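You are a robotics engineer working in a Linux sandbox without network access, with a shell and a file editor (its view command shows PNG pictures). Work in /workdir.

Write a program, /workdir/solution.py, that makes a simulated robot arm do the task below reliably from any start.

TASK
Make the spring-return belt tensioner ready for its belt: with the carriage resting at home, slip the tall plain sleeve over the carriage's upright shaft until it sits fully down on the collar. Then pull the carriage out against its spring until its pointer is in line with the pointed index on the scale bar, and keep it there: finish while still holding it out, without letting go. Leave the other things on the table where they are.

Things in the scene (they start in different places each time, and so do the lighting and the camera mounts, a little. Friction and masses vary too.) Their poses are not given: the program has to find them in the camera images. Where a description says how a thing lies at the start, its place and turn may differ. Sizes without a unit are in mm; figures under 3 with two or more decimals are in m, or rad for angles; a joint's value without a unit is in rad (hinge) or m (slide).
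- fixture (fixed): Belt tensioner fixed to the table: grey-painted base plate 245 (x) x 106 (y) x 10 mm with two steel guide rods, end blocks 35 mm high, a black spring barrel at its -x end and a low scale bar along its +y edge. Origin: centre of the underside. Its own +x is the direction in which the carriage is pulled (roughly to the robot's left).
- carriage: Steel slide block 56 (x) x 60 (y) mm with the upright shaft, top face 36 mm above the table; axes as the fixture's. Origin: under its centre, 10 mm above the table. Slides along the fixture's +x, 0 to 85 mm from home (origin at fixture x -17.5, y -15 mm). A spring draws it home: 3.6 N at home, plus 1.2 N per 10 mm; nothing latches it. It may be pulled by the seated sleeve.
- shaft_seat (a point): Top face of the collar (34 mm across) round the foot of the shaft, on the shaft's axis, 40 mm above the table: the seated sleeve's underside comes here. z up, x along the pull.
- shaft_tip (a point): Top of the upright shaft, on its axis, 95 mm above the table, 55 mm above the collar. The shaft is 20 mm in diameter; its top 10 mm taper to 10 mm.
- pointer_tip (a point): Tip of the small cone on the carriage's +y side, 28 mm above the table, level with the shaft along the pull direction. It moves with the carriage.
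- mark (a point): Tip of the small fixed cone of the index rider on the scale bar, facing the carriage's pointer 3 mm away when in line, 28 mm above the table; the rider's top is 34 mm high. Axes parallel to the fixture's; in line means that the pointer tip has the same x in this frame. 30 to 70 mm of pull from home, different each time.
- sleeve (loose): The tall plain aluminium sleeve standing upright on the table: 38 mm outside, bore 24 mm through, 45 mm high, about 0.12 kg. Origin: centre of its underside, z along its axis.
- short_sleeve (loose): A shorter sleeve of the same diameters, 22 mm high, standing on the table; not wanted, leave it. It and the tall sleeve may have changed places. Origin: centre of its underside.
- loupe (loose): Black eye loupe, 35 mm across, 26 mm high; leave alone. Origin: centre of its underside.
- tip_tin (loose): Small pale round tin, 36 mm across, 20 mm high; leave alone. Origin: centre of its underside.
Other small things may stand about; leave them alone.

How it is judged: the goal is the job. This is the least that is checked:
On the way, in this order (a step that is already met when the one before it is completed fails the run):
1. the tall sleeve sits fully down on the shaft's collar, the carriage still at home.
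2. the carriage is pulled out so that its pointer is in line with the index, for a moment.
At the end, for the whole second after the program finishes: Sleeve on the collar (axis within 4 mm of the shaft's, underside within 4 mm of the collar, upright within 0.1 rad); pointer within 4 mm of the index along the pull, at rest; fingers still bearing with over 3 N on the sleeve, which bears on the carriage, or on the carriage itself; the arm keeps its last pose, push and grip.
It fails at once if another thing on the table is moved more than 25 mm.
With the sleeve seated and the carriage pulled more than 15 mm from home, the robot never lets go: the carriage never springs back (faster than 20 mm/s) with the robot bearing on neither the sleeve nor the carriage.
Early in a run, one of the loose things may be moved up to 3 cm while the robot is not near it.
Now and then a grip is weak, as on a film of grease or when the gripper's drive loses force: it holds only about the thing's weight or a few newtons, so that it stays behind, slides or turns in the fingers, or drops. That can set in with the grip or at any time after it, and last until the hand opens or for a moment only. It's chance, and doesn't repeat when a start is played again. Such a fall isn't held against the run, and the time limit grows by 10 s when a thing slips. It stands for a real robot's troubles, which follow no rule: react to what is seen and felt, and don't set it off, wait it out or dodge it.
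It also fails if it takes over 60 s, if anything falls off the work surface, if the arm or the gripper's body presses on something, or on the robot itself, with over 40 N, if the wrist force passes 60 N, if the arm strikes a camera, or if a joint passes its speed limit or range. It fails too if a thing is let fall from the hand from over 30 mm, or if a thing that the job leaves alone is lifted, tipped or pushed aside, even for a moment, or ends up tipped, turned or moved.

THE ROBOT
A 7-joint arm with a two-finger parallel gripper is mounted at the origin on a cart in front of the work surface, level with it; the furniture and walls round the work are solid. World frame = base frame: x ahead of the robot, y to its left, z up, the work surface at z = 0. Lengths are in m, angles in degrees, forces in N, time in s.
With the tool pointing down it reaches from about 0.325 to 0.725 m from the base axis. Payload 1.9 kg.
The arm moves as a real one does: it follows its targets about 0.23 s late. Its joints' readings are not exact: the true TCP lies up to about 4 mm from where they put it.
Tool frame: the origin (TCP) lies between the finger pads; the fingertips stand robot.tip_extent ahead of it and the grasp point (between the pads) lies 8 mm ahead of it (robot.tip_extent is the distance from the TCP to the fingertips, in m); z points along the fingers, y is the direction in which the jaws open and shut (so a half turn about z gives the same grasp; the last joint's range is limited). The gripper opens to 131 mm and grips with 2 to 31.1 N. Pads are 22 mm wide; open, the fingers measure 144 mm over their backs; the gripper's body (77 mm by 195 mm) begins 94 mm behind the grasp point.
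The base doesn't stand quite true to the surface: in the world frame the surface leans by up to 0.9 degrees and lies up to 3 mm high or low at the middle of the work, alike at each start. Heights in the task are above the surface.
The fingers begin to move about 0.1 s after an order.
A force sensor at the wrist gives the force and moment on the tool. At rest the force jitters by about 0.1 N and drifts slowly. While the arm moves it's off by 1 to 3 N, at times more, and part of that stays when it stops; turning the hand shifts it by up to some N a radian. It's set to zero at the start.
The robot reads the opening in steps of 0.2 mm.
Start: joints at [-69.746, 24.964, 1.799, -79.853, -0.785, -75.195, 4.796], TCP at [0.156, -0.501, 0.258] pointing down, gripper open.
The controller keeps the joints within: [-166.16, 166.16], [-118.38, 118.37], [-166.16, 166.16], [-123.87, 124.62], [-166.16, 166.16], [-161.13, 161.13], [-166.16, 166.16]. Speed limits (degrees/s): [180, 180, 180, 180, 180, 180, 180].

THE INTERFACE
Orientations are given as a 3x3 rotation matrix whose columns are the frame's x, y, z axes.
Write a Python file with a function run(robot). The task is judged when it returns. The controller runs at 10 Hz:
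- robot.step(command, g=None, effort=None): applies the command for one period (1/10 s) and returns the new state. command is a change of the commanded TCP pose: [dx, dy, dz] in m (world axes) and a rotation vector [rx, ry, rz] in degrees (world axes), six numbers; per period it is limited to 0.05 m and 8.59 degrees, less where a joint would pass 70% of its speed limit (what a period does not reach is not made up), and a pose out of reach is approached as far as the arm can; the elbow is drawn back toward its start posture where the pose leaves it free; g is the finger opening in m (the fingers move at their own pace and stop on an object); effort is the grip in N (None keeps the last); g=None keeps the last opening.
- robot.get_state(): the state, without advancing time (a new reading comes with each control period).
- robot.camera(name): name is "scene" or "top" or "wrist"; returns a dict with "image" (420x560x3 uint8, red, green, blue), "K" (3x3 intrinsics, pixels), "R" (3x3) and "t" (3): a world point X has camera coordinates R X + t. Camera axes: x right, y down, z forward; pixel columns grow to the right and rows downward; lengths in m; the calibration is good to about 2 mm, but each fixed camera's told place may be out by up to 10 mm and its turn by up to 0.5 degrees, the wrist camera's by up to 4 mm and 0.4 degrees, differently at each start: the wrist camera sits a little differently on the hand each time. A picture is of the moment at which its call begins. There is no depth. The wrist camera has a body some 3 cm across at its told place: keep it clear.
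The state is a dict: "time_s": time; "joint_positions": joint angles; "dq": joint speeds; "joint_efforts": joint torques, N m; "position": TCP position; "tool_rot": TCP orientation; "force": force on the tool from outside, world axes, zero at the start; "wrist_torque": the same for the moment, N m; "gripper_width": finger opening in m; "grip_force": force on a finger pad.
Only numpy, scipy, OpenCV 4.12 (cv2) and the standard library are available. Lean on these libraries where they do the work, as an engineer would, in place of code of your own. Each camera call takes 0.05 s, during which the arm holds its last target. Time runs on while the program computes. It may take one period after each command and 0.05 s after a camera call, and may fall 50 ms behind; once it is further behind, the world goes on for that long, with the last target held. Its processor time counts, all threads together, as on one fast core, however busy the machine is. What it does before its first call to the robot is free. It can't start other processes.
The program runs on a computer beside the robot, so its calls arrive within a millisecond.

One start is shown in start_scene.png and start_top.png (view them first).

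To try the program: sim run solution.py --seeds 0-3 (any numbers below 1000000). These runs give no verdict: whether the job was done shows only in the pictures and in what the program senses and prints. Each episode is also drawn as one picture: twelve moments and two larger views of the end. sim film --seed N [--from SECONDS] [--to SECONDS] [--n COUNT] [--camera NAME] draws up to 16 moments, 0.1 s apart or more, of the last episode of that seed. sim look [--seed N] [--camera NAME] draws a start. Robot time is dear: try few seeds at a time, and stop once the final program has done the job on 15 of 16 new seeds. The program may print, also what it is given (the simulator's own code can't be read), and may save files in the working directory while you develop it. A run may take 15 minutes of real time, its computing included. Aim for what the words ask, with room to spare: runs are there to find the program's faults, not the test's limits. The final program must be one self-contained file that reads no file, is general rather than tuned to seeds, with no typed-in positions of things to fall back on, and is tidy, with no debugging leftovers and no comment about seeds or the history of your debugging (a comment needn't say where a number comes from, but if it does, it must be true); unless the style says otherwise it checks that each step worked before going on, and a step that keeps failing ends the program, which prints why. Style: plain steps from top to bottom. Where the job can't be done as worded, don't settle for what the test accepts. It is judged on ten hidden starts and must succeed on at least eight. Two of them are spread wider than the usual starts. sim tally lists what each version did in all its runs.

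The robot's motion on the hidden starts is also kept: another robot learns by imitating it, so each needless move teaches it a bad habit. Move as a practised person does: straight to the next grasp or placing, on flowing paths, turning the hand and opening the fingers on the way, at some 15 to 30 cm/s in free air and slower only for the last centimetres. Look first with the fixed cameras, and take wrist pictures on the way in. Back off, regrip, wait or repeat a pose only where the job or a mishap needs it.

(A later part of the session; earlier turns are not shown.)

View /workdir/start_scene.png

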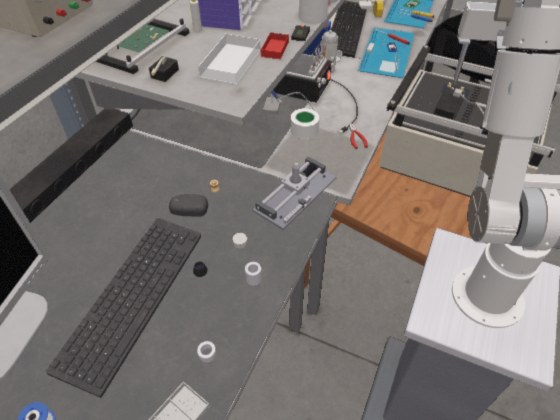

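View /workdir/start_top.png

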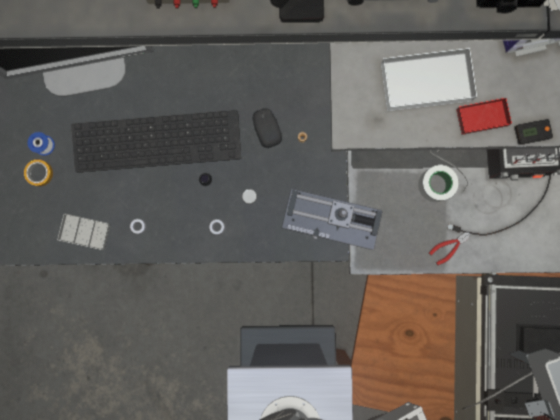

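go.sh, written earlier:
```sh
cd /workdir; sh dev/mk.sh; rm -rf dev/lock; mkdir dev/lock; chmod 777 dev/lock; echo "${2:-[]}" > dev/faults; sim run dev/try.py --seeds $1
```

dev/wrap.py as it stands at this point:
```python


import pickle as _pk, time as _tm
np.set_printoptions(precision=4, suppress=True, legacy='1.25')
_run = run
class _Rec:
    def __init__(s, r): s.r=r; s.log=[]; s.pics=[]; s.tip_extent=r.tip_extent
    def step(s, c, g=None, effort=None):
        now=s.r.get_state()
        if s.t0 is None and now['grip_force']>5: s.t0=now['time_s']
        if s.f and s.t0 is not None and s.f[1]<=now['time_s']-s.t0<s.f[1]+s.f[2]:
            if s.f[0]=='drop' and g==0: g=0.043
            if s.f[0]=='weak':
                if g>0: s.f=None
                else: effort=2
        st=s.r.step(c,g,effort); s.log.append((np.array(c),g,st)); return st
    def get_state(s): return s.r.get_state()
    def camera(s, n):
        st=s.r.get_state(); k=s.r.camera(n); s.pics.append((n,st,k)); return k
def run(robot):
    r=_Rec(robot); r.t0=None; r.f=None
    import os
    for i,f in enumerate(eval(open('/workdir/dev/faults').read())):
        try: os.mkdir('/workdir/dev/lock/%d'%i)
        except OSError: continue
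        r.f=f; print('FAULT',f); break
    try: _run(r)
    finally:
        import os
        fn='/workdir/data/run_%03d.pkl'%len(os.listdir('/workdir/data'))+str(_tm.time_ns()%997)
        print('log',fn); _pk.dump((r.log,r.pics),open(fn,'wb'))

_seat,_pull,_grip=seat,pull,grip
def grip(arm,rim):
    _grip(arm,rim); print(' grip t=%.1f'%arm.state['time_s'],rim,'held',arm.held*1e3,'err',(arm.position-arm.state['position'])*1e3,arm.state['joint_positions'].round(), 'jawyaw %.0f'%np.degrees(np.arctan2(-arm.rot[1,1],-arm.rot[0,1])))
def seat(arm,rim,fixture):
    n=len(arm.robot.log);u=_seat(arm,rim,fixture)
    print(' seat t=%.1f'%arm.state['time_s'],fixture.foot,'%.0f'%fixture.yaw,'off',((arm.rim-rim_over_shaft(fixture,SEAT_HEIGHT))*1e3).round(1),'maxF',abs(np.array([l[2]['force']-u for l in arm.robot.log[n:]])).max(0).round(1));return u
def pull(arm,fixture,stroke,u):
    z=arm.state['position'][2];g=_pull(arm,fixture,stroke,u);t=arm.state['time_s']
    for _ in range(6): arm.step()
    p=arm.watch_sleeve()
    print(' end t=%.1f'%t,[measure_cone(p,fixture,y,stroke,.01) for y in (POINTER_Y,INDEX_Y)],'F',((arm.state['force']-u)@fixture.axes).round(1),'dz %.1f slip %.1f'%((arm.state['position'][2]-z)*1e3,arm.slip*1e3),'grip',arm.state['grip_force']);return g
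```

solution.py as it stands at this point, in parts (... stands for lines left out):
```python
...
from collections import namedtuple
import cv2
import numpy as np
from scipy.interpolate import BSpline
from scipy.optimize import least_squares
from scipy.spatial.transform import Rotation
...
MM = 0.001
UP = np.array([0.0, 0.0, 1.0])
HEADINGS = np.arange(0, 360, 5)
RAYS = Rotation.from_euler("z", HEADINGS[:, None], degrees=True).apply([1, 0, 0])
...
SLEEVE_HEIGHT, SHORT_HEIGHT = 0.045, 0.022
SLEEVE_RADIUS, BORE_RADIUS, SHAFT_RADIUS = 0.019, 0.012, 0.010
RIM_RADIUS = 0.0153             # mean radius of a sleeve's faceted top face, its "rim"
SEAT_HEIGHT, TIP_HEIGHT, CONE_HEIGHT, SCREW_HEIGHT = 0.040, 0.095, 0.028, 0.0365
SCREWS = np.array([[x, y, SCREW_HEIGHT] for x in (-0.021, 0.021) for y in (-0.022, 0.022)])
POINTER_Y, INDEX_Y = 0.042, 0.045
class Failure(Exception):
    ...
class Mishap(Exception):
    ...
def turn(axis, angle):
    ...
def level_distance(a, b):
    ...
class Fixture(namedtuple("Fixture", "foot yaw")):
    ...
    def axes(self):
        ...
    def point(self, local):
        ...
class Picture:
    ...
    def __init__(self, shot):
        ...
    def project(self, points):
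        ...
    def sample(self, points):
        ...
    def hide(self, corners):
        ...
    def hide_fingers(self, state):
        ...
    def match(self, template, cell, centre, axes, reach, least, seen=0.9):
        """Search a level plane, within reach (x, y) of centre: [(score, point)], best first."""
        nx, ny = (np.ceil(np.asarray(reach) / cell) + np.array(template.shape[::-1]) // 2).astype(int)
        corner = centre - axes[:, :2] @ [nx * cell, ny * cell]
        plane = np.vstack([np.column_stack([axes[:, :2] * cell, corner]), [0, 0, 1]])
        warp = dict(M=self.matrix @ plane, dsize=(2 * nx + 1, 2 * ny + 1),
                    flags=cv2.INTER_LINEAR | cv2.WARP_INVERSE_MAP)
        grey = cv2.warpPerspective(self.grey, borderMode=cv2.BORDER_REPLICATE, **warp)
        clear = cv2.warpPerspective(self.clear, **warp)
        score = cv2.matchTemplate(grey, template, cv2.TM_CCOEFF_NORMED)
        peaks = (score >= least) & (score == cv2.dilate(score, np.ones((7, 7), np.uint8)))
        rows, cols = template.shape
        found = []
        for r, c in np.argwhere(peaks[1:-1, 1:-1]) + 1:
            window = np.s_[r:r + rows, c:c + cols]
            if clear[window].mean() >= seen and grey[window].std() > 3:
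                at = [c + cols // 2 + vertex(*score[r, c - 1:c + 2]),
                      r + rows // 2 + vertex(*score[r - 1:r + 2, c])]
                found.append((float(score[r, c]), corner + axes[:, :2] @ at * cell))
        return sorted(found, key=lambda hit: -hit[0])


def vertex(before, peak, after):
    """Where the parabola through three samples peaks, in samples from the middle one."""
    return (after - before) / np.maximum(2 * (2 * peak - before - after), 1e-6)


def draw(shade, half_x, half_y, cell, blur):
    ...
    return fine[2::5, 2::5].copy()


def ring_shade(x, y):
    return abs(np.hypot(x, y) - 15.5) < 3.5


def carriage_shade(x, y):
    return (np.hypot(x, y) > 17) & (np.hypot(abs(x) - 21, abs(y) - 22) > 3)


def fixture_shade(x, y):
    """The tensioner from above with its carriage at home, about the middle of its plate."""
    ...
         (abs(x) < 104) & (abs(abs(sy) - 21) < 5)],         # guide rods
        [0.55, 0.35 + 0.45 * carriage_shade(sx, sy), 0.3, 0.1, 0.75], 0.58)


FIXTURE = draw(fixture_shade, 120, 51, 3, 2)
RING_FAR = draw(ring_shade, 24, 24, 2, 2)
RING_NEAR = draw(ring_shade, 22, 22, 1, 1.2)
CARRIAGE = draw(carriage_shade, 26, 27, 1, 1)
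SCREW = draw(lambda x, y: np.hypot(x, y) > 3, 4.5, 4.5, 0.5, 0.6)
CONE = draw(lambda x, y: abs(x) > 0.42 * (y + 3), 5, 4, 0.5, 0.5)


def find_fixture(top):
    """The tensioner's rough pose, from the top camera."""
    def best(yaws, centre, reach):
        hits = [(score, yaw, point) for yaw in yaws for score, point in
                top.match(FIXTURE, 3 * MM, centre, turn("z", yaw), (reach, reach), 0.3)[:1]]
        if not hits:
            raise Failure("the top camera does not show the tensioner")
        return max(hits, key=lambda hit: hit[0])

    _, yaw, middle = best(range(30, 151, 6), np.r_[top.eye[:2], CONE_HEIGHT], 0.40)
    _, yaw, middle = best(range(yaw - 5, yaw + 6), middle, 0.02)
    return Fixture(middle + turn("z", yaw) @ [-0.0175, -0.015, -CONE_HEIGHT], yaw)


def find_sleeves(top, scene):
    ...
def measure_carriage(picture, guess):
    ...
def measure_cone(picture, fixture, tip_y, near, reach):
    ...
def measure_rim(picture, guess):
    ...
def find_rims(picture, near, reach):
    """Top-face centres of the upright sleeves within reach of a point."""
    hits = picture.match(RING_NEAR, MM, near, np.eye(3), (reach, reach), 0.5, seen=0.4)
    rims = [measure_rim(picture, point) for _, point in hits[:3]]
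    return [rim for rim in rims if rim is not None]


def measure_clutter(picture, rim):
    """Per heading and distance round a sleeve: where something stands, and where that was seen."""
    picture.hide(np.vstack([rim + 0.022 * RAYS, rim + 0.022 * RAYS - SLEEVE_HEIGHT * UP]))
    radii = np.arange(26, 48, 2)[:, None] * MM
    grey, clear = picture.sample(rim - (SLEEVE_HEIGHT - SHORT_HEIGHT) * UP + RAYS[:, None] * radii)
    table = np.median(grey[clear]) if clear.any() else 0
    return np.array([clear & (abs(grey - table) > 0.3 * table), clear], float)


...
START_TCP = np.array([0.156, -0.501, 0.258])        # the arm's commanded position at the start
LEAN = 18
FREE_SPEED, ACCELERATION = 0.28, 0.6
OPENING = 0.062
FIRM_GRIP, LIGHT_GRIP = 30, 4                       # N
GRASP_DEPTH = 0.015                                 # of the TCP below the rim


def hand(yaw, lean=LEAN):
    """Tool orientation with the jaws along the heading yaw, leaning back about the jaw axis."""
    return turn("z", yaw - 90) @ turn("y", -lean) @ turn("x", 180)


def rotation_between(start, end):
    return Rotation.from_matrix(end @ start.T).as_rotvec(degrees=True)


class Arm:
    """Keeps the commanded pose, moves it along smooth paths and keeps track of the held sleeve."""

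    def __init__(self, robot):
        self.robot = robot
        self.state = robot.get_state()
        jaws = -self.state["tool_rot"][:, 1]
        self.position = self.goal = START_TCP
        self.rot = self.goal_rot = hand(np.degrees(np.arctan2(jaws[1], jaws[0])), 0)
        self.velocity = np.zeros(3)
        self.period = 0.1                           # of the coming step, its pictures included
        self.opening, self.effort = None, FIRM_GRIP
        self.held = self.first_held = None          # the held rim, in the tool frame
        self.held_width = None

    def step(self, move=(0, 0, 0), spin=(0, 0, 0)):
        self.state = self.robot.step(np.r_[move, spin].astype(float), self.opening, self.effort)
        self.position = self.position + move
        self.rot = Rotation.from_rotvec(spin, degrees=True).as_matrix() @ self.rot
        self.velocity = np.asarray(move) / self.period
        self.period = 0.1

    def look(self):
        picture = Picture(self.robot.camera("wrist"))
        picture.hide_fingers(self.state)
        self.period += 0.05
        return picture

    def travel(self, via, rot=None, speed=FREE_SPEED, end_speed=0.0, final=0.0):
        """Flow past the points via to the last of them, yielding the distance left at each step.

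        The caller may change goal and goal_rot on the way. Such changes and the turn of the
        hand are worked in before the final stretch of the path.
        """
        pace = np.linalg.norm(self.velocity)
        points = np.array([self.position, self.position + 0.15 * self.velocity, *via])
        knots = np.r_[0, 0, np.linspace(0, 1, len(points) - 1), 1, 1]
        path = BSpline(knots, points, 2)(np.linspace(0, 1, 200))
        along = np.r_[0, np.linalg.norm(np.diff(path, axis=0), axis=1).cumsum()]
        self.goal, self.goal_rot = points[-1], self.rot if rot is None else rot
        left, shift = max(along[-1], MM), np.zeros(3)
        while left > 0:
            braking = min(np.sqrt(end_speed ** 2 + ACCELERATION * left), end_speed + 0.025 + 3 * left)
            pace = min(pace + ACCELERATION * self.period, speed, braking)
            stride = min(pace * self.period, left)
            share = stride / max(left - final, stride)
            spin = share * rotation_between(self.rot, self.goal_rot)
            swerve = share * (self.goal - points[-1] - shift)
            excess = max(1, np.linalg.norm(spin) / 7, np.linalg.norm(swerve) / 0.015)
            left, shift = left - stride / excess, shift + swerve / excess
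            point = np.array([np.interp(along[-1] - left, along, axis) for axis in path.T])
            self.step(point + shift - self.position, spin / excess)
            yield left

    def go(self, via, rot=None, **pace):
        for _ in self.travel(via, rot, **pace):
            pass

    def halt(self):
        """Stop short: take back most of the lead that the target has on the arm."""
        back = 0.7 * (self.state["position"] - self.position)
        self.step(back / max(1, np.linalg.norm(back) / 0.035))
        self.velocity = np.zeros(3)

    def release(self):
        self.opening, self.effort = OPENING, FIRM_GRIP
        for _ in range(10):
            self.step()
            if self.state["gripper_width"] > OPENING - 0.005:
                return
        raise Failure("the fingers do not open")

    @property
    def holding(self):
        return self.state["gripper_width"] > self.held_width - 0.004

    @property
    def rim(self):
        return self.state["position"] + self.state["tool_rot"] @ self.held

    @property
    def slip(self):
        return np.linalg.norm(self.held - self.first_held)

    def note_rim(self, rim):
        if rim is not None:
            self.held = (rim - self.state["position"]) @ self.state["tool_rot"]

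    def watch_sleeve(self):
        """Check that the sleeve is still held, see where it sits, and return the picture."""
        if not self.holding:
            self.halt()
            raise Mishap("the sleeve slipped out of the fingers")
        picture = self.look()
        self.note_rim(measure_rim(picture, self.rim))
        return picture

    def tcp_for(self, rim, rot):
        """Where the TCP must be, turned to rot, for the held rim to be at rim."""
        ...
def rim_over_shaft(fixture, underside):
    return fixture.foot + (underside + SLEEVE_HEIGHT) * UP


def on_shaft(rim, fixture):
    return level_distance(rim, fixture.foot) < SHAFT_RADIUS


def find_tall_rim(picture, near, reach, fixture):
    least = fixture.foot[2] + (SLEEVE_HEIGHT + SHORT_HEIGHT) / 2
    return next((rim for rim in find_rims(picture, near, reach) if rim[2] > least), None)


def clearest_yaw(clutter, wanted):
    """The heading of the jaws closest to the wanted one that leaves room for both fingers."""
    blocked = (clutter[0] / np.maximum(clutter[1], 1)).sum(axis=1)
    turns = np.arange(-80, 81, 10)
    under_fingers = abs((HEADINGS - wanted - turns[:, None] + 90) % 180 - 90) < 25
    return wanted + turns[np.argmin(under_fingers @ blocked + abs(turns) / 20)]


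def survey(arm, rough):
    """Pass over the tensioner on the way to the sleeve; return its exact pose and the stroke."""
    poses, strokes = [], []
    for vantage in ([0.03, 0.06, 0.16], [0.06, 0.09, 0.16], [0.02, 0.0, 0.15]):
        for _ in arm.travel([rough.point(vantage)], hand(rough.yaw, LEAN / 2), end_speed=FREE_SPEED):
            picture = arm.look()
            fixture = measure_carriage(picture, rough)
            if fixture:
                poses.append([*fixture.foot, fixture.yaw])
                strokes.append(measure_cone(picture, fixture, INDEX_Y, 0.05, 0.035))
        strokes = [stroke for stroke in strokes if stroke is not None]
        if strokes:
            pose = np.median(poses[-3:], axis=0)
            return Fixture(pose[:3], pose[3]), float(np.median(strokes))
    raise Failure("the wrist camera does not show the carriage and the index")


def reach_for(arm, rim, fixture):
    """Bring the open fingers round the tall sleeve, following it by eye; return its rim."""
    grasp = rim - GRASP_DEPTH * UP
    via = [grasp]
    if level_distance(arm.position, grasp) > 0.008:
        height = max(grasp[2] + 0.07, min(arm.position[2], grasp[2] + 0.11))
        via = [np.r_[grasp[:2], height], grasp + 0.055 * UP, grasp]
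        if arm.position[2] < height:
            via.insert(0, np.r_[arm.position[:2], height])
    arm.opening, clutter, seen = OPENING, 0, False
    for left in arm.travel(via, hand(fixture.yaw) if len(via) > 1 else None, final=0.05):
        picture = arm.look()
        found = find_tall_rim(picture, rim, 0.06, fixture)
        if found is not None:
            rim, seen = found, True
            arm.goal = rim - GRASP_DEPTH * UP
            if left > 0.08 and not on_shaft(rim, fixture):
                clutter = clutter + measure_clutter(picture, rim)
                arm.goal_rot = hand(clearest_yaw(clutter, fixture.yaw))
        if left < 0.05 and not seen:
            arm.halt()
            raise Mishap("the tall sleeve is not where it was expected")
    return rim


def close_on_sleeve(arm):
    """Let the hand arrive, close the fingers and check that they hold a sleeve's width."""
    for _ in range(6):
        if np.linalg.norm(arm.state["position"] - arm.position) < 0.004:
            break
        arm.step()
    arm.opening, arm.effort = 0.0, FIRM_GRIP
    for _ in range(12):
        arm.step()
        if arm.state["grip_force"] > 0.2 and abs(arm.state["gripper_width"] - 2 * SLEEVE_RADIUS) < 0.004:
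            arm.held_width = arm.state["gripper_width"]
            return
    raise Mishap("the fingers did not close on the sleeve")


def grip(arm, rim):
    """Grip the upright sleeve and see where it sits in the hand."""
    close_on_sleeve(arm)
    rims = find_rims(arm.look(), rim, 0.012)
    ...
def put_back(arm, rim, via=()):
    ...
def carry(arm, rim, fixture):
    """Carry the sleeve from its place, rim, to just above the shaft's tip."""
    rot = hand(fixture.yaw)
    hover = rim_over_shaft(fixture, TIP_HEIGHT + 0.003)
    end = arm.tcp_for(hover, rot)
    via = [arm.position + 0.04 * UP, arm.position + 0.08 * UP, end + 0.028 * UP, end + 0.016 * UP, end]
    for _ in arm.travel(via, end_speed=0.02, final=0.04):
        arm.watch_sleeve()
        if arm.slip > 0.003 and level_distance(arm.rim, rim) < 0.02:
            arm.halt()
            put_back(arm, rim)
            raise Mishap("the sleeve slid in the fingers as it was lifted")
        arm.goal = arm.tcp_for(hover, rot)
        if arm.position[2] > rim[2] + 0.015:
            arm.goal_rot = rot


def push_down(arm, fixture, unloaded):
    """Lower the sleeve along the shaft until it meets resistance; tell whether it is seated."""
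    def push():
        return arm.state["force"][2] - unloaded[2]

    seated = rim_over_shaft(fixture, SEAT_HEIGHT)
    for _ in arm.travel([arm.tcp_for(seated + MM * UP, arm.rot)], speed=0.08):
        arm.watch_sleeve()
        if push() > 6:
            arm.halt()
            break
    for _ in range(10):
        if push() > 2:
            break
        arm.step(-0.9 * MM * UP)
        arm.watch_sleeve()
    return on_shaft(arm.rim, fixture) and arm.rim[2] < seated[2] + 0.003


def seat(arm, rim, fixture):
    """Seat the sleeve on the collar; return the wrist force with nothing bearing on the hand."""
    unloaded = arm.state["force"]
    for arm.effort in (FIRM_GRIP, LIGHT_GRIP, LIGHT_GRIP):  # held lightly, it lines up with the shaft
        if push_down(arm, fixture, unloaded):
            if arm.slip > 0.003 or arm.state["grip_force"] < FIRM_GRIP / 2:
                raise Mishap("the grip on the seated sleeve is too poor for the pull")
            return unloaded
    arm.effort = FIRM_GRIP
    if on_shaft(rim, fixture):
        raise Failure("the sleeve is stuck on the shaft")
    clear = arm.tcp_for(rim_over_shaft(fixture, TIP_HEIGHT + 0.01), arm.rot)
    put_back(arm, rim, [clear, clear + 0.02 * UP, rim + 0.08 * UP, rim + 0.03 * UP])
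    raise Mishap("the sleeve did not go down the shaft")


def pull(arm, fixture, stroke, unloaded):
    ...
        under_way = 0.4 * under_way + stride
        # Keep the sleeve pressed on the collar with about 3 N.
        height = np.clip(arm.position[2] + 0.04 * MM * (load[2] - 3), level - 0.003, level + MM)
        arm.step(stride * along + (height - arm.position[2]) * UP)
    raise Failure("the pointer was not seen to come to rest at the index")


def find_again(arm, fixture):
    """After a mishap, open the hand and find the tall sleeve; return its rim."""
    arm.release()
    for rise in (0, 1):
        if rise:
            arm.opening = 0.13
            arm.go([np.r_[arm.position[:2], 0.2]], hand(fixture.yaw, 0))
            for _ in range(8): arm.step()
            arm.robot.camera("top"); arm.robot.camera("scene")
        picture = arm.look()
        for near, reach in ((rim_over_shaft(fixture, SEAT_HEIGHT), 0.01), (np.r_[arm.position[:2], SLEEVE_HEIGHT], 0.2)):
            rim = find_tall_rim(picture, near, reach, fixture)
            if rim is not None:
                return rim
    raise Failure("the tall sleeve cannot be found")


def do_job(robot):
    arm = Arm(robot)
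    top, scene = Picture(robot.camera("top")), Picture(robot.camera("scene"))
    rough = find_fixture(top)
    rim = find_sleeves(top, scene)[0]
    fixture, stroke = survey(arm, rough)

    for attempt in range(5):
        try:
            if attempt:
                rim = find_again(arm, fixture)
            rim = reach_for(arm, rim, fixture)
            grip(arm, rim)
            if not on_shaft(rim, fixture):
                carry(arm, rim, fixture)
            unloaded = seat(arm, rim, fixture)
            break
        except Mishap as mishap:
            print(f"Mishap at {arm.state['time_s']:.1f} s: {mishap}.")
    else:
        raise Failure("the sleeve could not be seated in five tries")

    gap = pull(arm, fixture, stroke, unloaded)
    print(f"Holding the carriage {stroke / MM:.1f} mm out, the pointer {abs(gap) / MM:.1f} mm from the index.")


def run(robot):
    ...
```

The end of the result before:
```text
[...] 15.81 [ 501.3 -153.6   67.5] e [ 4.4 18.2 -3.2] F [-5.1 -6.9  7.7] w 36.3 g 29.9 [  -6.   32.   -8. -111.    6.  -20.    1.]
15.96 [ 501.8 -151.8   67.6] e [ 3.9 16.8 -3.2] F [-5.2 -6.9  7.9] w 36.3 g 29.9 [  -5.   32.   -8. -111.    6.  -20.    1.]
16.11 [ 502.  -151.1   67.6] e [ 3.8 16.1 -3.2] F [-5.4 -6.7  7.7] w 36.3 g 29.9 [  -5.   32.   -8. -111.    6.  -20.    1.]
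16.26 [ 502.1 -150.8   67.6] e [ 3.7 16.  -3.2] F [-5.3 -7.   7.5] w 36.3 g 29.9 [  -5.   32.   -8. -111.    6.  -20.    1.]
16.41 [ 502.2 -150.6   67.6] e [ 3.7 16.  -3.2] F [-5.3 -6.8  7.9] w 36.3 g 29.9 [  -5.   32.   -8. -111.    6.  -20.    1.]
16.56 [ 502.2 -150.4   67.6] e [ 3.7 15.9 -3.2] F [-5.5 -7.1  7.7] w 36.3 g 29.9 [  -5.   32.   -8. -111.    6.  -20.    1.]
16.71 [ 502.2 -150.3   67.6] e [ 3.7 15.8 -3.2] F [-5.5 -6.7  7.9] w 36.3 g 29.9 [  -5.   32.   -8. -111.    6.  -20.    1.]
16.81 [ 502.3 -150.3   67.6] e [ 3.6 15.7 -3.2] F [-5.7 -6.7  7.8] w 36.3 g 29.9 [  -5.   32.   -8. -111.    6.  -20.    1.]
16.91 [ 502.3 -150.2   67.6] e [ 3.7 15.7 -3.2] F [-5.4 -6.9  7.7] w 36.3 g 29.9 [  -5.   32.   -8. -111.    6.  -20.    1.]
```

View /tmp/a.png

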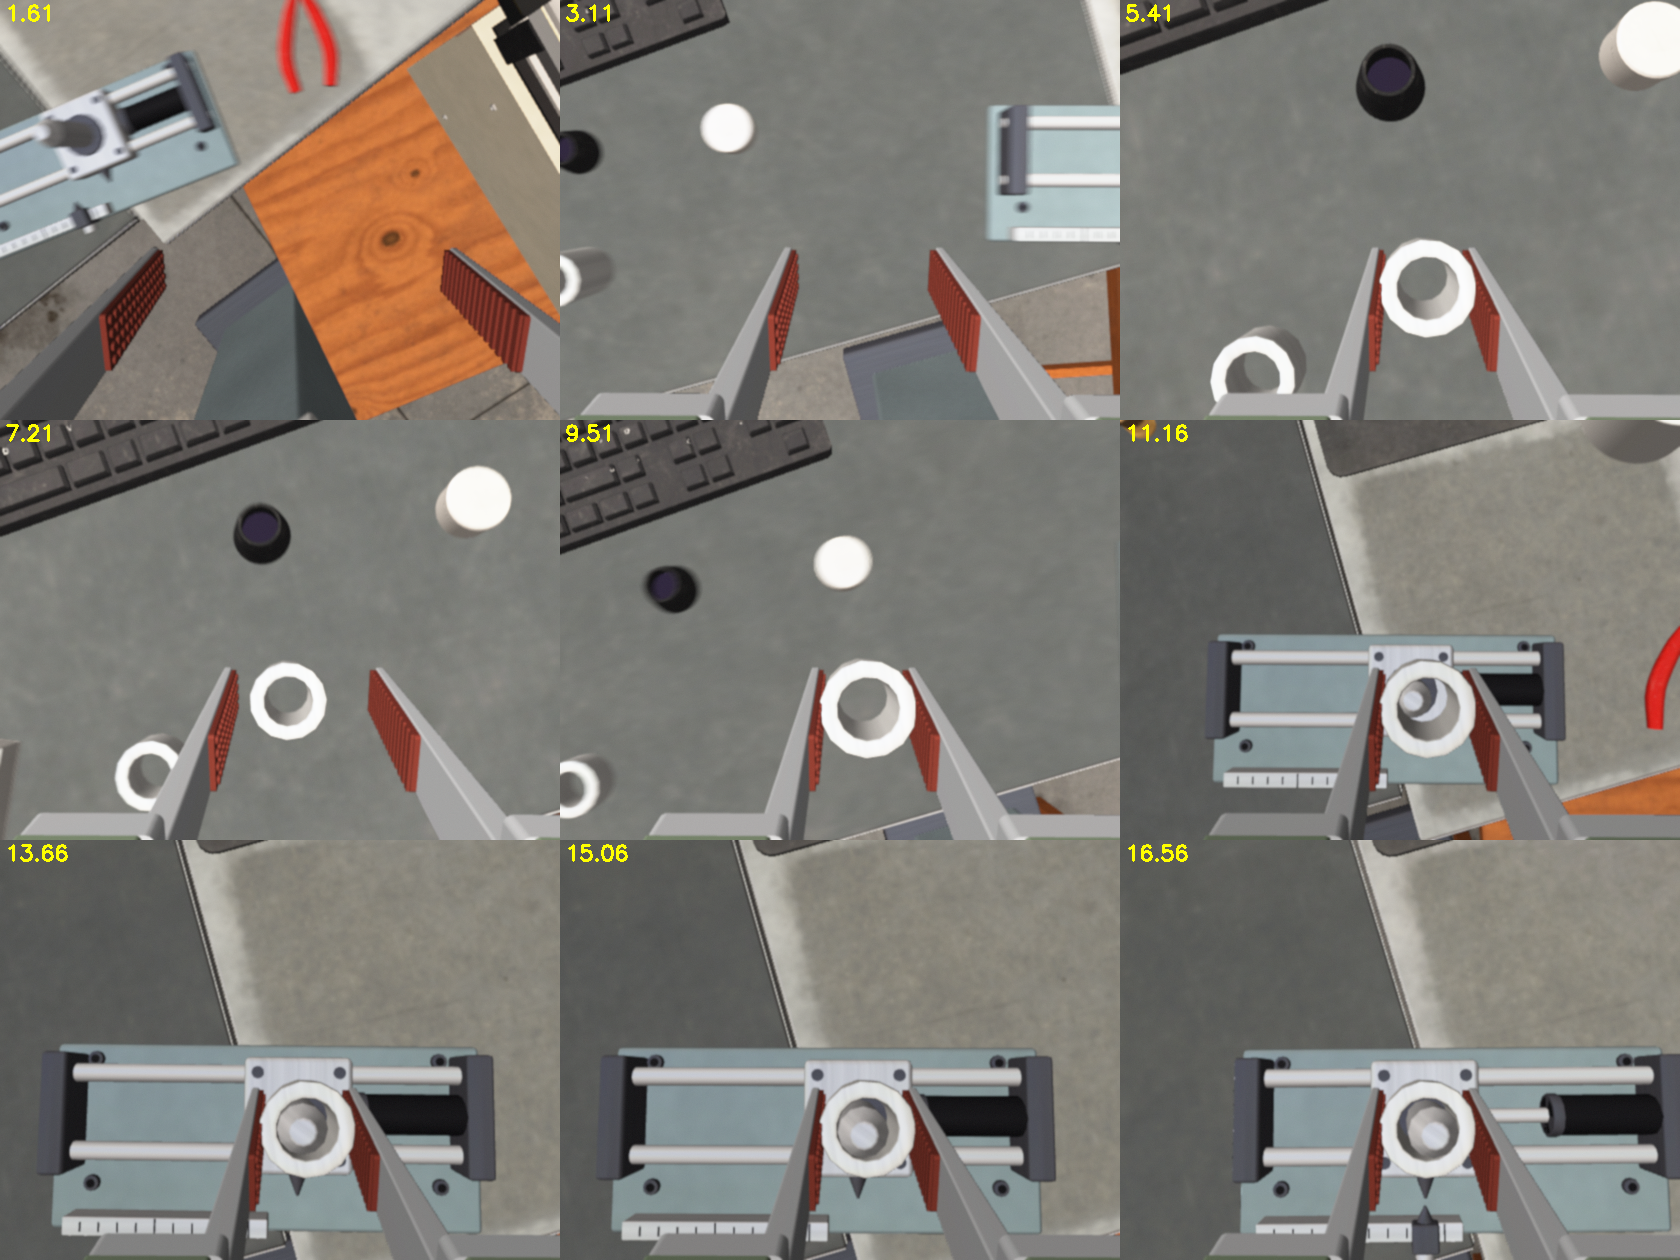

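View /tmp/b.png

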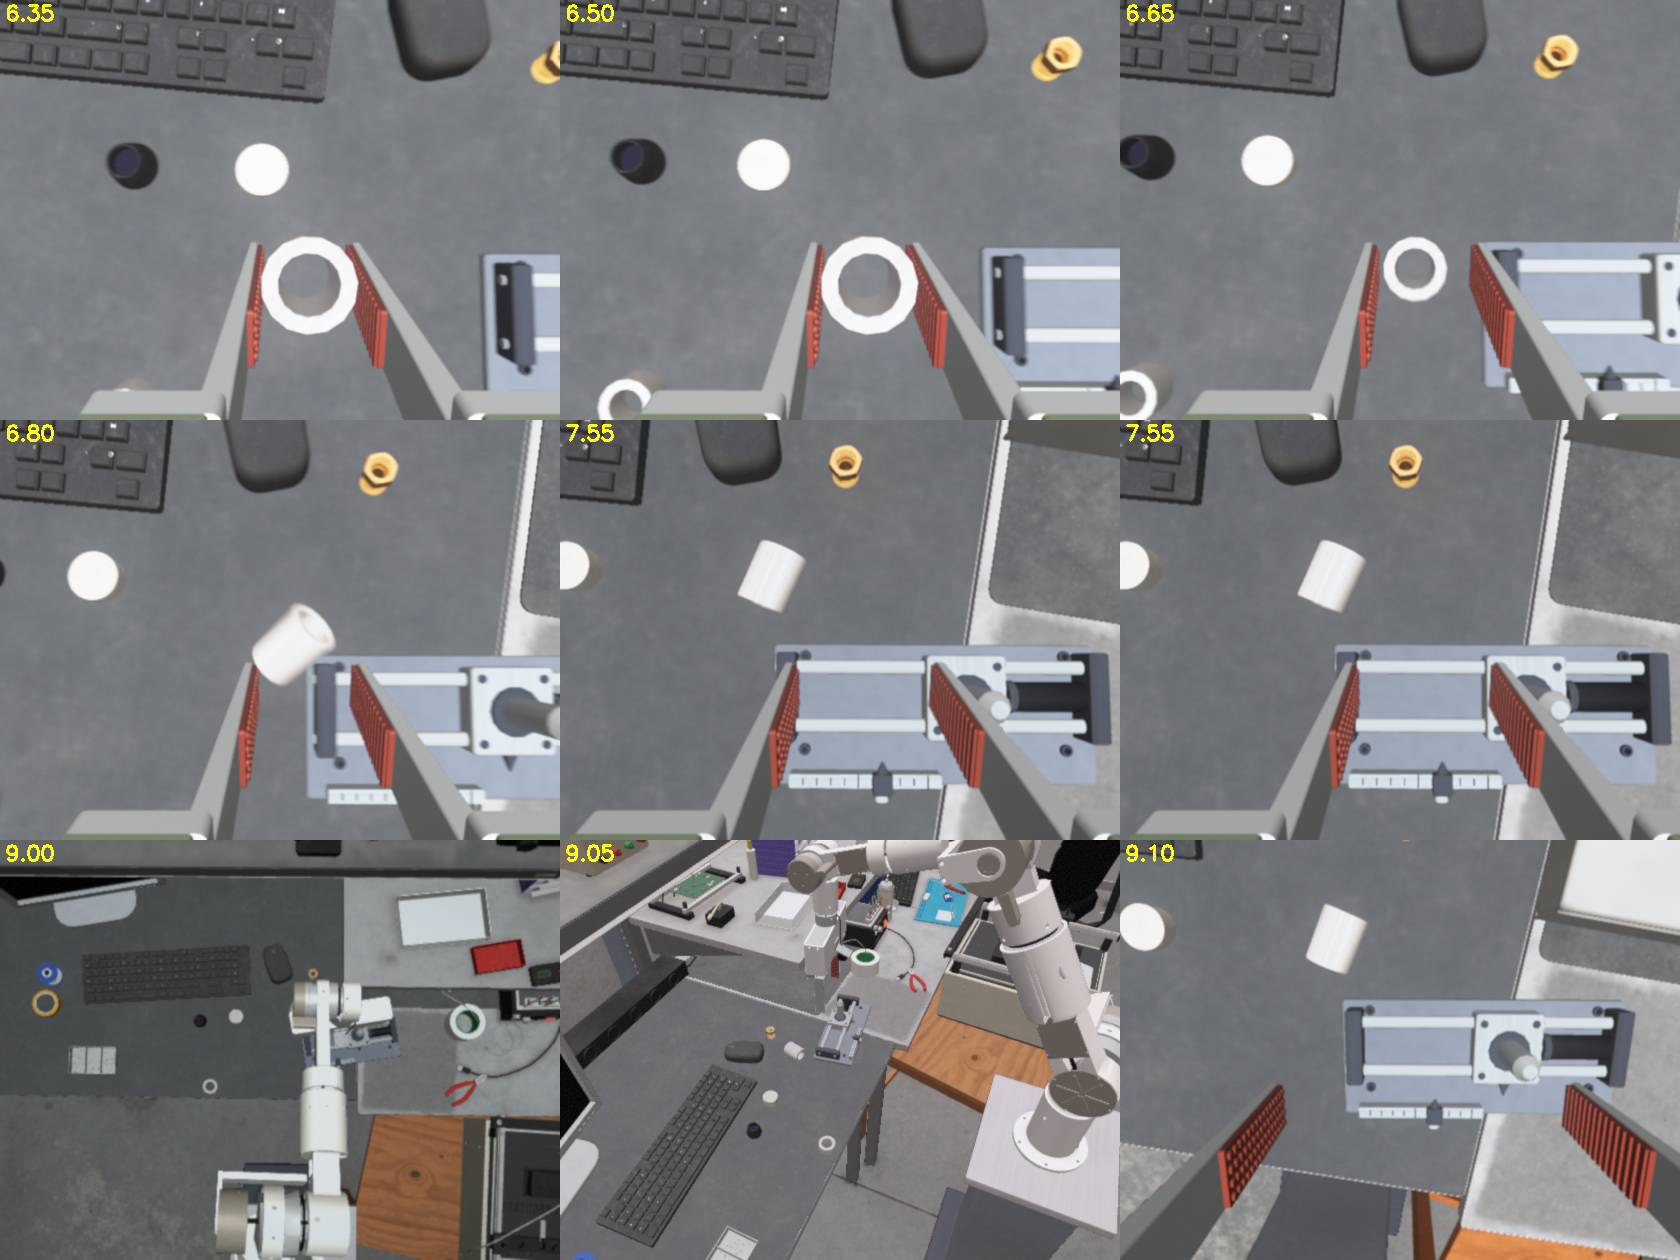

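```bash
cd /workdir; cat > dev/ed.py <<'E'
def sub(f,a,b):
    f='/workdir/dev/'+f+'.py';s=open(f).read();assert s.count(a)==1,(s.count(a),a);open(f,'w').write(s.replace(a,b))
def between(f,a,b,new):
    f='/workdir/dev/'+f+'.py';s=open(f).read();i=s.index(a);j=s.index(b,i);open(f,'w').write(s[:i]+new+s[j:])
E
cd dev; python3 - <<'E'
from ed import *
sub('vision','''def carriage_shade''','''def lying_shade(x, y):
    return (abs(x) < 22.5) * np.clip(1 - (y / 19) ** 2, 0, 1) ** 0.5


def carriage_shade''')
sub('vision','CARRIAGE = draw','LYING = draw(lying_shade, 30, 26, 2, 1.2)\nCARRIAGE = draw')
sub('vision','''def measure_clutter''','''def find_lying(picture, near, reach, yaws=range(0, 180, 15)):
    """Centre and heading of the tall sleeve lying on its side within reach of a point, or None."""
    hit = picture.match_turned(LYING, 2 * MM, near, yaws, reach, 0.82)
    return hit and hit[1:]


def measure_clutter''')
sub('vision','''        return sorted(found, key=lambda hit: -hit[0])
''','''        return sorted(found, key=lambda hit: -hit[0])

    def match_turned(self, template, cell, centre, yaws, reach, least):
        """The best match at any of the headings yaws: (point, yaw), or None."""
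        hits = [(score, point, yaw) for yaw in yaws for score, point in
                self.match(template, cell, centre, turn("z", yaw), (reach, reach), least)[:1]]
        return max(hits, key=lambda hit: hit[0])[1:] if hits else None
''')
sub('vision','''    hit = picture.match_turned(LYING, 2 * MM, near, yaws, reach, 0.82)
    return hit and hit[1:]''','''    return picture.match_turned(LYING, 2 * MM, near, yaws, reach, 0.82)''')
between('vision','    def best(yaws','    return Fixture(middle','''    hit = top.match_turned(FIXTURE, 3 * MM, np.r_[top.eye[:2], CONE_HEIGHT], range(30, 151, 6), 0.42, 0.4)
    if not hit:
        raise Failure("the top camera does not show the tensioner")
    middle, yaw = top.match_turned(FIXTURE, 3 * MM, hit[0], hit[1] + np.arange(-5, 6), 0.02, 0.4) or hit
''')

sub('motion','''        jaws = -self.state["tool_rot"][:, 1]
''','')
sub('motion','hand(np.degrees(np.arctan2(jaws[1], jaws[0])), 0)','hand(jaw_yaw(self.state["tool_rot"]), 0)')
sub('motion','''def rotation_between''','''def jaw_yaw(rot):
    return np.degrees(np.arctan2(-rot[1, 1], -rot[0, 1]))


def limited(vector, length):
    return np.asarray(vector) / max(1, np.linalg.norm(vector) / length)


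def rotation_between''')
sub('motion','''        self.state = self.robot.step(np.r_[move, spin].astype(float)''','''        move = limited(move, 0.049)
        self.state = self.robot.step(np.r_[move, spin]''')
sub('motion','np.asarray(move) / self.period','move / self.period')
sub('motion','''        back = 0.7 * (self.state["position"] - self.position)
        self.step(back / max(1, np.linalg.norm(back) / 0.035))
        self.velocity = np.zeros(3)
''','''        self.step(limited(0.6 * (self.state["position"] - self.position), 0.03))
        self.velocity = np.zeros(3)

    def check_free(self):
        if np.linalg.norm(self.state["force"]) > 12:
            self.halt()
            self.go([self.position + 0.03 * UP])
            raise Mishap("the hand ran into something")

    def arrive(self):
        """Let the hand catch up with its target, making up any motion the controller cut short."""
        goal, rot = self.position, self.rot
        for _ in range(3):
            for _ in range(6):
                self.check_free()
                if (np.linalg.norm(self.state["position"] - goal) < 0.004
                        and np.linalg.norm(rotation_between(self.state["tool_rot"], rot)) < 1.5):
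                    return
                self.step()
            self.position, self.rot = self.state["position"], self.state["tool_rot"]
            self.go([goal], rot)
        raise Failure("the arm cannot reach the sleeve")
''')
sub('motion','LEAN = 18\n','SHOULDER_HEIGHT, WRIST_TO_TCP = 0.28, 0.32\nLEAN = 18\n')

between('steps','def find_tall_rim','def clearest_yaw','''def find_tall_rim(picture, near, reach, fixture):
    heights = fixture.foot[2] + np.array([(SLEEVE_HEIGHT + SHORT_HEIGHT) / 2, TIP_HEIGHT + SLEEVE_HEIGHT])
    return next((rim for rim in find_rims(picture, near, reach) if heights[0] < rim[2] < heights[1]), None)


''')
between('steps','def survey','def reach_for','''def survey(arm, rough):
    """Pass over the tensioner on the way to the sleeve; return its exact pose and the stroke."""
    poses, strokes = [], []
    for vantage in rough.point([[0.05, 0.06, 0.16], [0.0, 0.08, 0.16], [0.03, -0.02, 0.15]]):
        midway = (arm.position + vantage) / 2
        midway[:2] *= max(1, 0.46 / np.hypot(*midway[:2]))          # swing round the base
        for left in arm.travel([midway, vantage], hand(rough.yaw, LEAN / 2), end_speed=FREE_SPEED):
            picture = arm.look()
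            fixture = measure_carriage(picture, rough)
            if fixture:
                poses.append([*fixture.foot, fixture.yaw])
                stroke = measure_cone(picture, fixture, INDEX_Y, 0.05, 0.035)
                if stroke is not None:
                    strokes.append(stroke)
            if strokes and left < 0.045:
                pose = np.median(poses[-3:], axis=0)
                return Fixture(pose[:3], pose[3]), float(np.median(strokes[-3:]))
    raise Failure("the wrist camera does not show the carriage and the index")


''')
between('steps','def reach_for','def grip','''def reach_for(arm, rim, fixture):
    """Bring the open fingers round the tall sleeve, following it by eye; return its rim."""
    grasp = rim - GRASP_DEPTH * UP
    via, yaw = [grasp], jaw_yaw(arm.rot)
    if level_distance(arm.position, grasp) > 0.010:
        height = max(grasp[2] + 0.07, arm.position[2] - 0.02)
        via, yaw = [np.r_[grasp[:2], height], grasp + 0.055 * UP, grasp], fixture.yaw
        if arm.position[2] < height:
            via.insert(0, np.r_[arm.position[:2], height])
    arm.opening, clutter, seen = OPENING, 0, False
    for left in arm.travel(via, hand(yaw), final=0.05):
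        arm.check_free()
        picture = arm.look()
        found = find_tall_rim(picture, rim, 0.06, fixture)
        if found is not None:
            rim, seen = found, True
            arm.goal = rim - GRASP_DEPTH * UP
            if left > 0.08 and not on_shaft(rim, fixture):
                clutter = clutter + measure_clutter(picture, rim)
                arm.goal_rot = hand(clearest_yaw(clutter, fixture.yaw))
        if left < 0.05 and not seen:
            arm.halt()
            raise Mishap("the tall sleeve is not where it was expected")
    arm.arrive()
    return rim


def close_on_sleeve(arm):
    """Close the fingers and check that they hold a sleeve's width."""
    arm.opening, arm.effort = 0.0, FIRM_GRIP
    for _ in range(12):
        arm.step()
        if arm.state["grip_force"] > 0.2 and abs(arm.state["gripper_width"] - 2 * SLEEVE_RADIUS) < 0.004:
            arm.held_width = min(arm.state["gripper_width"], 2 * SLEEVE_RADIUS)
            return
    raise Mishap("the fingers did not close on the sleeve")


''')
sub('steps','''        if arm.slip > 0.003 and level_distance(arm.rim, rim) < 0.02:''','''        if arm.grip_is_poor and level_distance(arm.rim, rim) < 0.02:''')
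sub('steps','the sleeve slid in the fingers as it was lifted','the grip gave way as the sleeve was lifted')
sub('steps','arm.slip > 0.003 or arm.state["grip_force"] < FIRM_GRIP / 2','arm.grip_is_poor')
sub('steps','end_speed=0.02, final=0.04','end_speed=0.03, final=0.04')
sub('motion','''    def slip(self):
        return np.linalg.norm(self.held - self.first_held)
''','''    def grip_is_poor(self):
        slip = np.linalg.norm(self.held - self.first_held)
        return slip > 0.003 or self.state["grip_force"] < 0.7 * FIRM_GRIP
''')
sub('wrap','arm.slip','np.linalg.norm(arm.held-arm.first_held)')
between('steps','def push_down','def seat','''def touch_down(arm, unloaded):
    """Creep down until the hand is stopped by what it holds."""
    for _ in range(14):
        before = arm.state["position"][2]
        arm.step(-0.7 * MM * UP)
        push = arm.state["force"][2] - unloaded[2]
        if push > 6 or (push > 2 and before - arm.state["position"][2] < 0.6 * MM):
            return


def push_down(arm, fixture, unloaded):
    """Lower the sleeve along the shaft until it meets resistance; tell whether it is seated."""
    seated = rim_over_shaft(fixture, SEAT_HEIGHT)
    for _ in arm.travel([arm.tcp_for(seated + MM * UP, arm.rot)], speed=0.08):
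        arm.watch_sleeve()
        if arm.state["force"][2] - unloaded[2] > 6:
            arm.halt()
            break
    else:
        touch_down(arm, unloaded)
    arm.watch_sleeve()
    return on_shaft(arm.rim, fixture) and arm.rim[2] < seated[2] + 0.002


''')
between('steps','def find_again','def do_job','''def plan_stand_up(centre, heading, place, fixture):
    """Hand orientations, a quarter turn apart, to pick up a lying sleeve and stand it at place."""
    def possible(point, rot):
        wrist = point - WRIST_TO_TCP * rot[:, 2]
        return (0.39 < np.linalg.norm(wrist - SHOULDER_HEIGHT * UP) < 0.76
                and np.cross(rot[:, 1], point)[2] > -0.15           # within the last joint's range
                and level_distance(point - 0.12 * rot[:, 2], fixture.foot) > 0.12)

    plans = [(abs(swing) + abs(abs(lean) - 45), hand(yaw, lean), hand(yaw + swing, lean - 90 * np.sign(lean)))
             for yaw in (heading - 90, heading + 90) for lean in (-45, 45, -32, 32)
             for swing in range(-120, 121, 30)]
    for _, pick, put in sorted(plans, key=lambda plan: plan[0]):
        if possible(centre, pick) and possible(place, put):
            return pick, put
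    raise Failure("the fallen sleeve lies where the hand cannot stand it up")


def stand_up(arm, centre, heading, rim, fixture):
    """Pick up the fallen sleeve and stand it where it first stood, with its top face at rim."""
    place = rim - SLEEVE_HEIGHT / 2 * UP
    pick, put = plan_stand_up(centre, heading, place, fixture)
    arm.opening = 0.1
    arm.go([centre + 0.12 * UP], hand(jaw_yaw(pick), 0))
    lying = find_lying(arm.look(), centre, 0.05, heading + np.arange(-20, 21, 2))
    if not lying:
        raise Mishap("the fallen sleeve has moved")
    centre, pick = lying[0], turn("z", lying[1] - heading) @ pick

    grasp, stand = centre - 0.009 * pick[:, 2], place - 0.009 * put[:, 2] + 0.005 * UP
    arm.opening = OPENING
    for _ in arm.travel([grasp + 0.06 * UP, grasp], pick, speed=0.15, final=0.05):
        arm.check_free()
    arm.arrive()
    close_on_sleeve(arm)

    arm.go([grasp + 0.05 * UP], end_speed=0.1)
    for _ in arm.travel([grasp + 0.13 * UP, stand + 0.12 * UP, stand + 0.06 * UP, stand], put, final=0.06):
        arm.check_holding()
    arm.arrive()
    touch_down(arm, arm.state["force"])
    arm.release()
    arm.go([rim + 0.03 * UP], hand(jaw_yaw(put)))


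def look_around(arm, places, fixture):
    """Yield wrist pictures, first from where the hand is, then on a tour above the places."""
    yield arm.look()
    arm.opening = 0.13
    for place in [arm.position, *places]:
        for _ in arm.travel([np.r_[place[:2], 0.2]], hand(fixture.yaw, LEAN / 2)):
            yield arm.look()


def find_again(arm, places, fixture):
    """After a mishap, find the tall sleeve and stand it up if it has fallen; return its rim."""
    arm.release()
    for picture in look_around(arm, [*places, fixture.foot], fixture):
        below = np.r_[arm.state["position"][:2], (fixture.foot[2] + places[0][2] - SLEEVE_HEIGHT) / 2]
        for height in (SLEEVE_HEIGHT, SEAT_HEIGHT + SLEEVE_HEIGHT):
            rim = find_tall_rim(picture, below + height * UP, 0.2, fixture)
            if rim is not None:
                return rim
        lying = find_lying(picture, below + SLEEVE_RADIUS * UP, 0.18)
        if lying:
            stand_up(arm, *lying, places[0], fixture)
            return places[0]
    raise Failure("the tall sleeve cannot be found")


''')
between('steps','    rim = find_sleeves(top','        except Mishap','''    places = find_sleeves(top, scene)
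    fixture, stroke = survey(arm, rough)

    for attempt in range(5):
        try:
            if attempt == 0:
                rim = places[0] = reach_for(arm, places[0], fixture)
            else:
                rim = reach_for(arm, find_again(arm, places, fixture), fixture)
            unloaded = arm.state["force"]
            grip(arm, rim)
            if not on_shaft(rim, fixture):
                carry(arm, rim, fixture)
                unloaded = arm.state["force"]
            seat(arm, rim, fixture, unloaded)
            break
''')
between('steps','def seat','    for arm.effort','''def seat(arm, rim, fixture, unloaded):
    """Seat the sleeve on the collar; unloaded is the wrist force with the hand free."""
''')
sub('steps','            return unloaded\n','            return\n')
sub('motion','''    def watch_sleeve(self):
        """Check that the sleeve is still held, see where it sits, and return the picture."""
        if not self.holding:
            self.halt()
            raise Mishap("the sleeve slipped out of the fingers")
''','''    def check_holding(self):
        if not self.holding:
            self.halt()
            raise Mishap("the sleeve slipped out of the fingers")

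    def watch_sleeve(self):
        """Check that the sleeve is still held, see where it sits, and return the picture."""
        self.check_holding()
''')
sub('motion','''        self.note_rim(measure_rim(picture, self.rim))
''','''        self.note_rim(measure_rim(picture, self.rim))
        if self.held[2] > self.robot.tip_extent + 0.008:
            self.halt()
            raise Mishap("the sleeve fell from the fingers")
''')
sub('wrap','def seat(arm,rim,fixture):','def seat(arm,rim,fixture,u):')
sub('wrap','u=_seat(arm,rim,fixture)','_seat(arm,rim,fixture,u)')
E
sh go.sh 13-16 "[('drop',.9,.2),('drop',1.1,.2),('drop',1.25,.2),('weak',4.3,30)]"
```

```text
seed 13: ran (14.32 s, 0.07 s of it while the program computed)
  peaks (forces smoothed over 0.04 s; joint_speed as a share of its limit): {'wrist_N': 2.15, 'joint_speed': 0.34}
  printed:
    FAULT ('drop', 1.25, 0.2)
     grip t=4.7 [0.4502 0.2214 0.0429] held [  4.7278   2.6508 -14.1521] err [-0.1874 -0.1468 -0.0933] [  41.   35.   -5. -118.  -36.  -17.   81.] jawyaw 81
    Mishap at 6.6 s: the sleeve slipped out of the fingers.
    Stopped: the tall sleeve cannot be found.
    log /workdir/data/run_020.pkl623
seed 14: ran (13.79 s, 0.14 s of it while the program computed)
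  peaks (forces smoothed over 0.04 s; joint_speed as a share of its limit): {'wrist_N': 10.99, 'joint_speed': 0.32}
  printed:
    FAULT ('weak', 4.3, 30)
     grip t=5.1 [0.4764 0.2311 0.0412] held [  4.497    1.5042 -14.3608] err [-0.176  -0.094  -0.0677] [  36.   36.   -3. -115.  -23.  -13.   43.] jawyaw 102
     seat t=9.3 [ 0.5588 -0.2678  0.0008] 102 off [ 0.3 -0.4 -2.1] maxF [0.8 0.7 3.9]
     end t=11.7 [0.05562513585388658, 0.05577051655203104] F [-10.7  -2.3   0.2] dz -1.7 slip 0.9 grip 5.139077088679187
    Holding the carriage 55.7 mm out, the pointer 0.4 mm from the index.
    log /workdir/data/run_019.pkl763
seed 15: stopped at 22.36 s: the program stopped with an error, or used up its computing time (22.36 s, 0.06 s of it while the program computed)
  peaks (forces smoothed over 0.04 s; joint_speed as a share of its limit): {'wrist_N': 1.79, 'joint_speed': 0.4}
  printed:
    Traceback (most recent call last):
      File "/workdir/dev/try.py", line 736, in run
        print('log',fn); _pk.dump((r.log,r.pics),open(fn,'wb'))
                         ~~~~~~~~^^^^^^^^^^^^^^^^^^^^^^^^^^^^^^
    OSError: [Errno 27] File too large
    FAULT ('drop', 1.1, 0.2)
     grip t=4.9 [0.6232 0.2939 0.0445] held [  5.4473  -2.8949 -16.1407] err [0.2871 0.3364 0.2297] [ 29.  50.   9. -81. -31. -42.  72.] jawyaw 74
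    Mishap at 6.7 s: the sleeve slipped out of the fingers.
    Mishap at 9.6 s: the fallen sleeve has moved.
    Mishap at 13.4 s: the fallen sleeve has moved.
    Mishap at 17.8 s: the fallen sleeve has moved.
    Mishap at 22.3 s: the fallen sleeve has moved.
    Stopped: the sleeve could not be seated in five tries.
    log /workdir/data/run_022.pkl8
seed 16: stopped at 19.24 s: the force at the wrist passed 60 N (19.24 s, 0.08 s of it while the program computed)
  peaks (forces smoothed over 0.04 s; joint_speed as a share of its limit): {'wrist_N': 60.26, 'joint_speed': 0.5}
  printed:
    FAULT ('drop', 0.9, 0.2)
     grip t=4.7 [0.4956 0.2335 0.043 ] held [  4.8338  -0.0378 -14.4547] err [-0.0348  0.0851  0.0129] [  37.   38.   -2. -111.  -31.  -21.   70.] jawyaw 84
    Mishap at 6.3 s: the sleeve slipped out of the fingers.
     grip t=16.4 [0.4943 0.2346 0.0435] held [  4.4207   0.3026 -14.6201] err [-0.1976  0.2528  0.066 ] [ 41.  48.  -3. -87. -18. -53. 125.] jawyaw 15
    log /workdir/data/run_021.pkl622
seed 13 drawn, picture: /workdir/pics/film_23_13.png
seed 14 drawn, picture: /workdir/pics/film_23_14.png
seed 15 drawn, picture: /workdir/pics/film_23_15.png
seed 16 drawn, picture: /workdir/pics/film_23_16.png
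4 run
```

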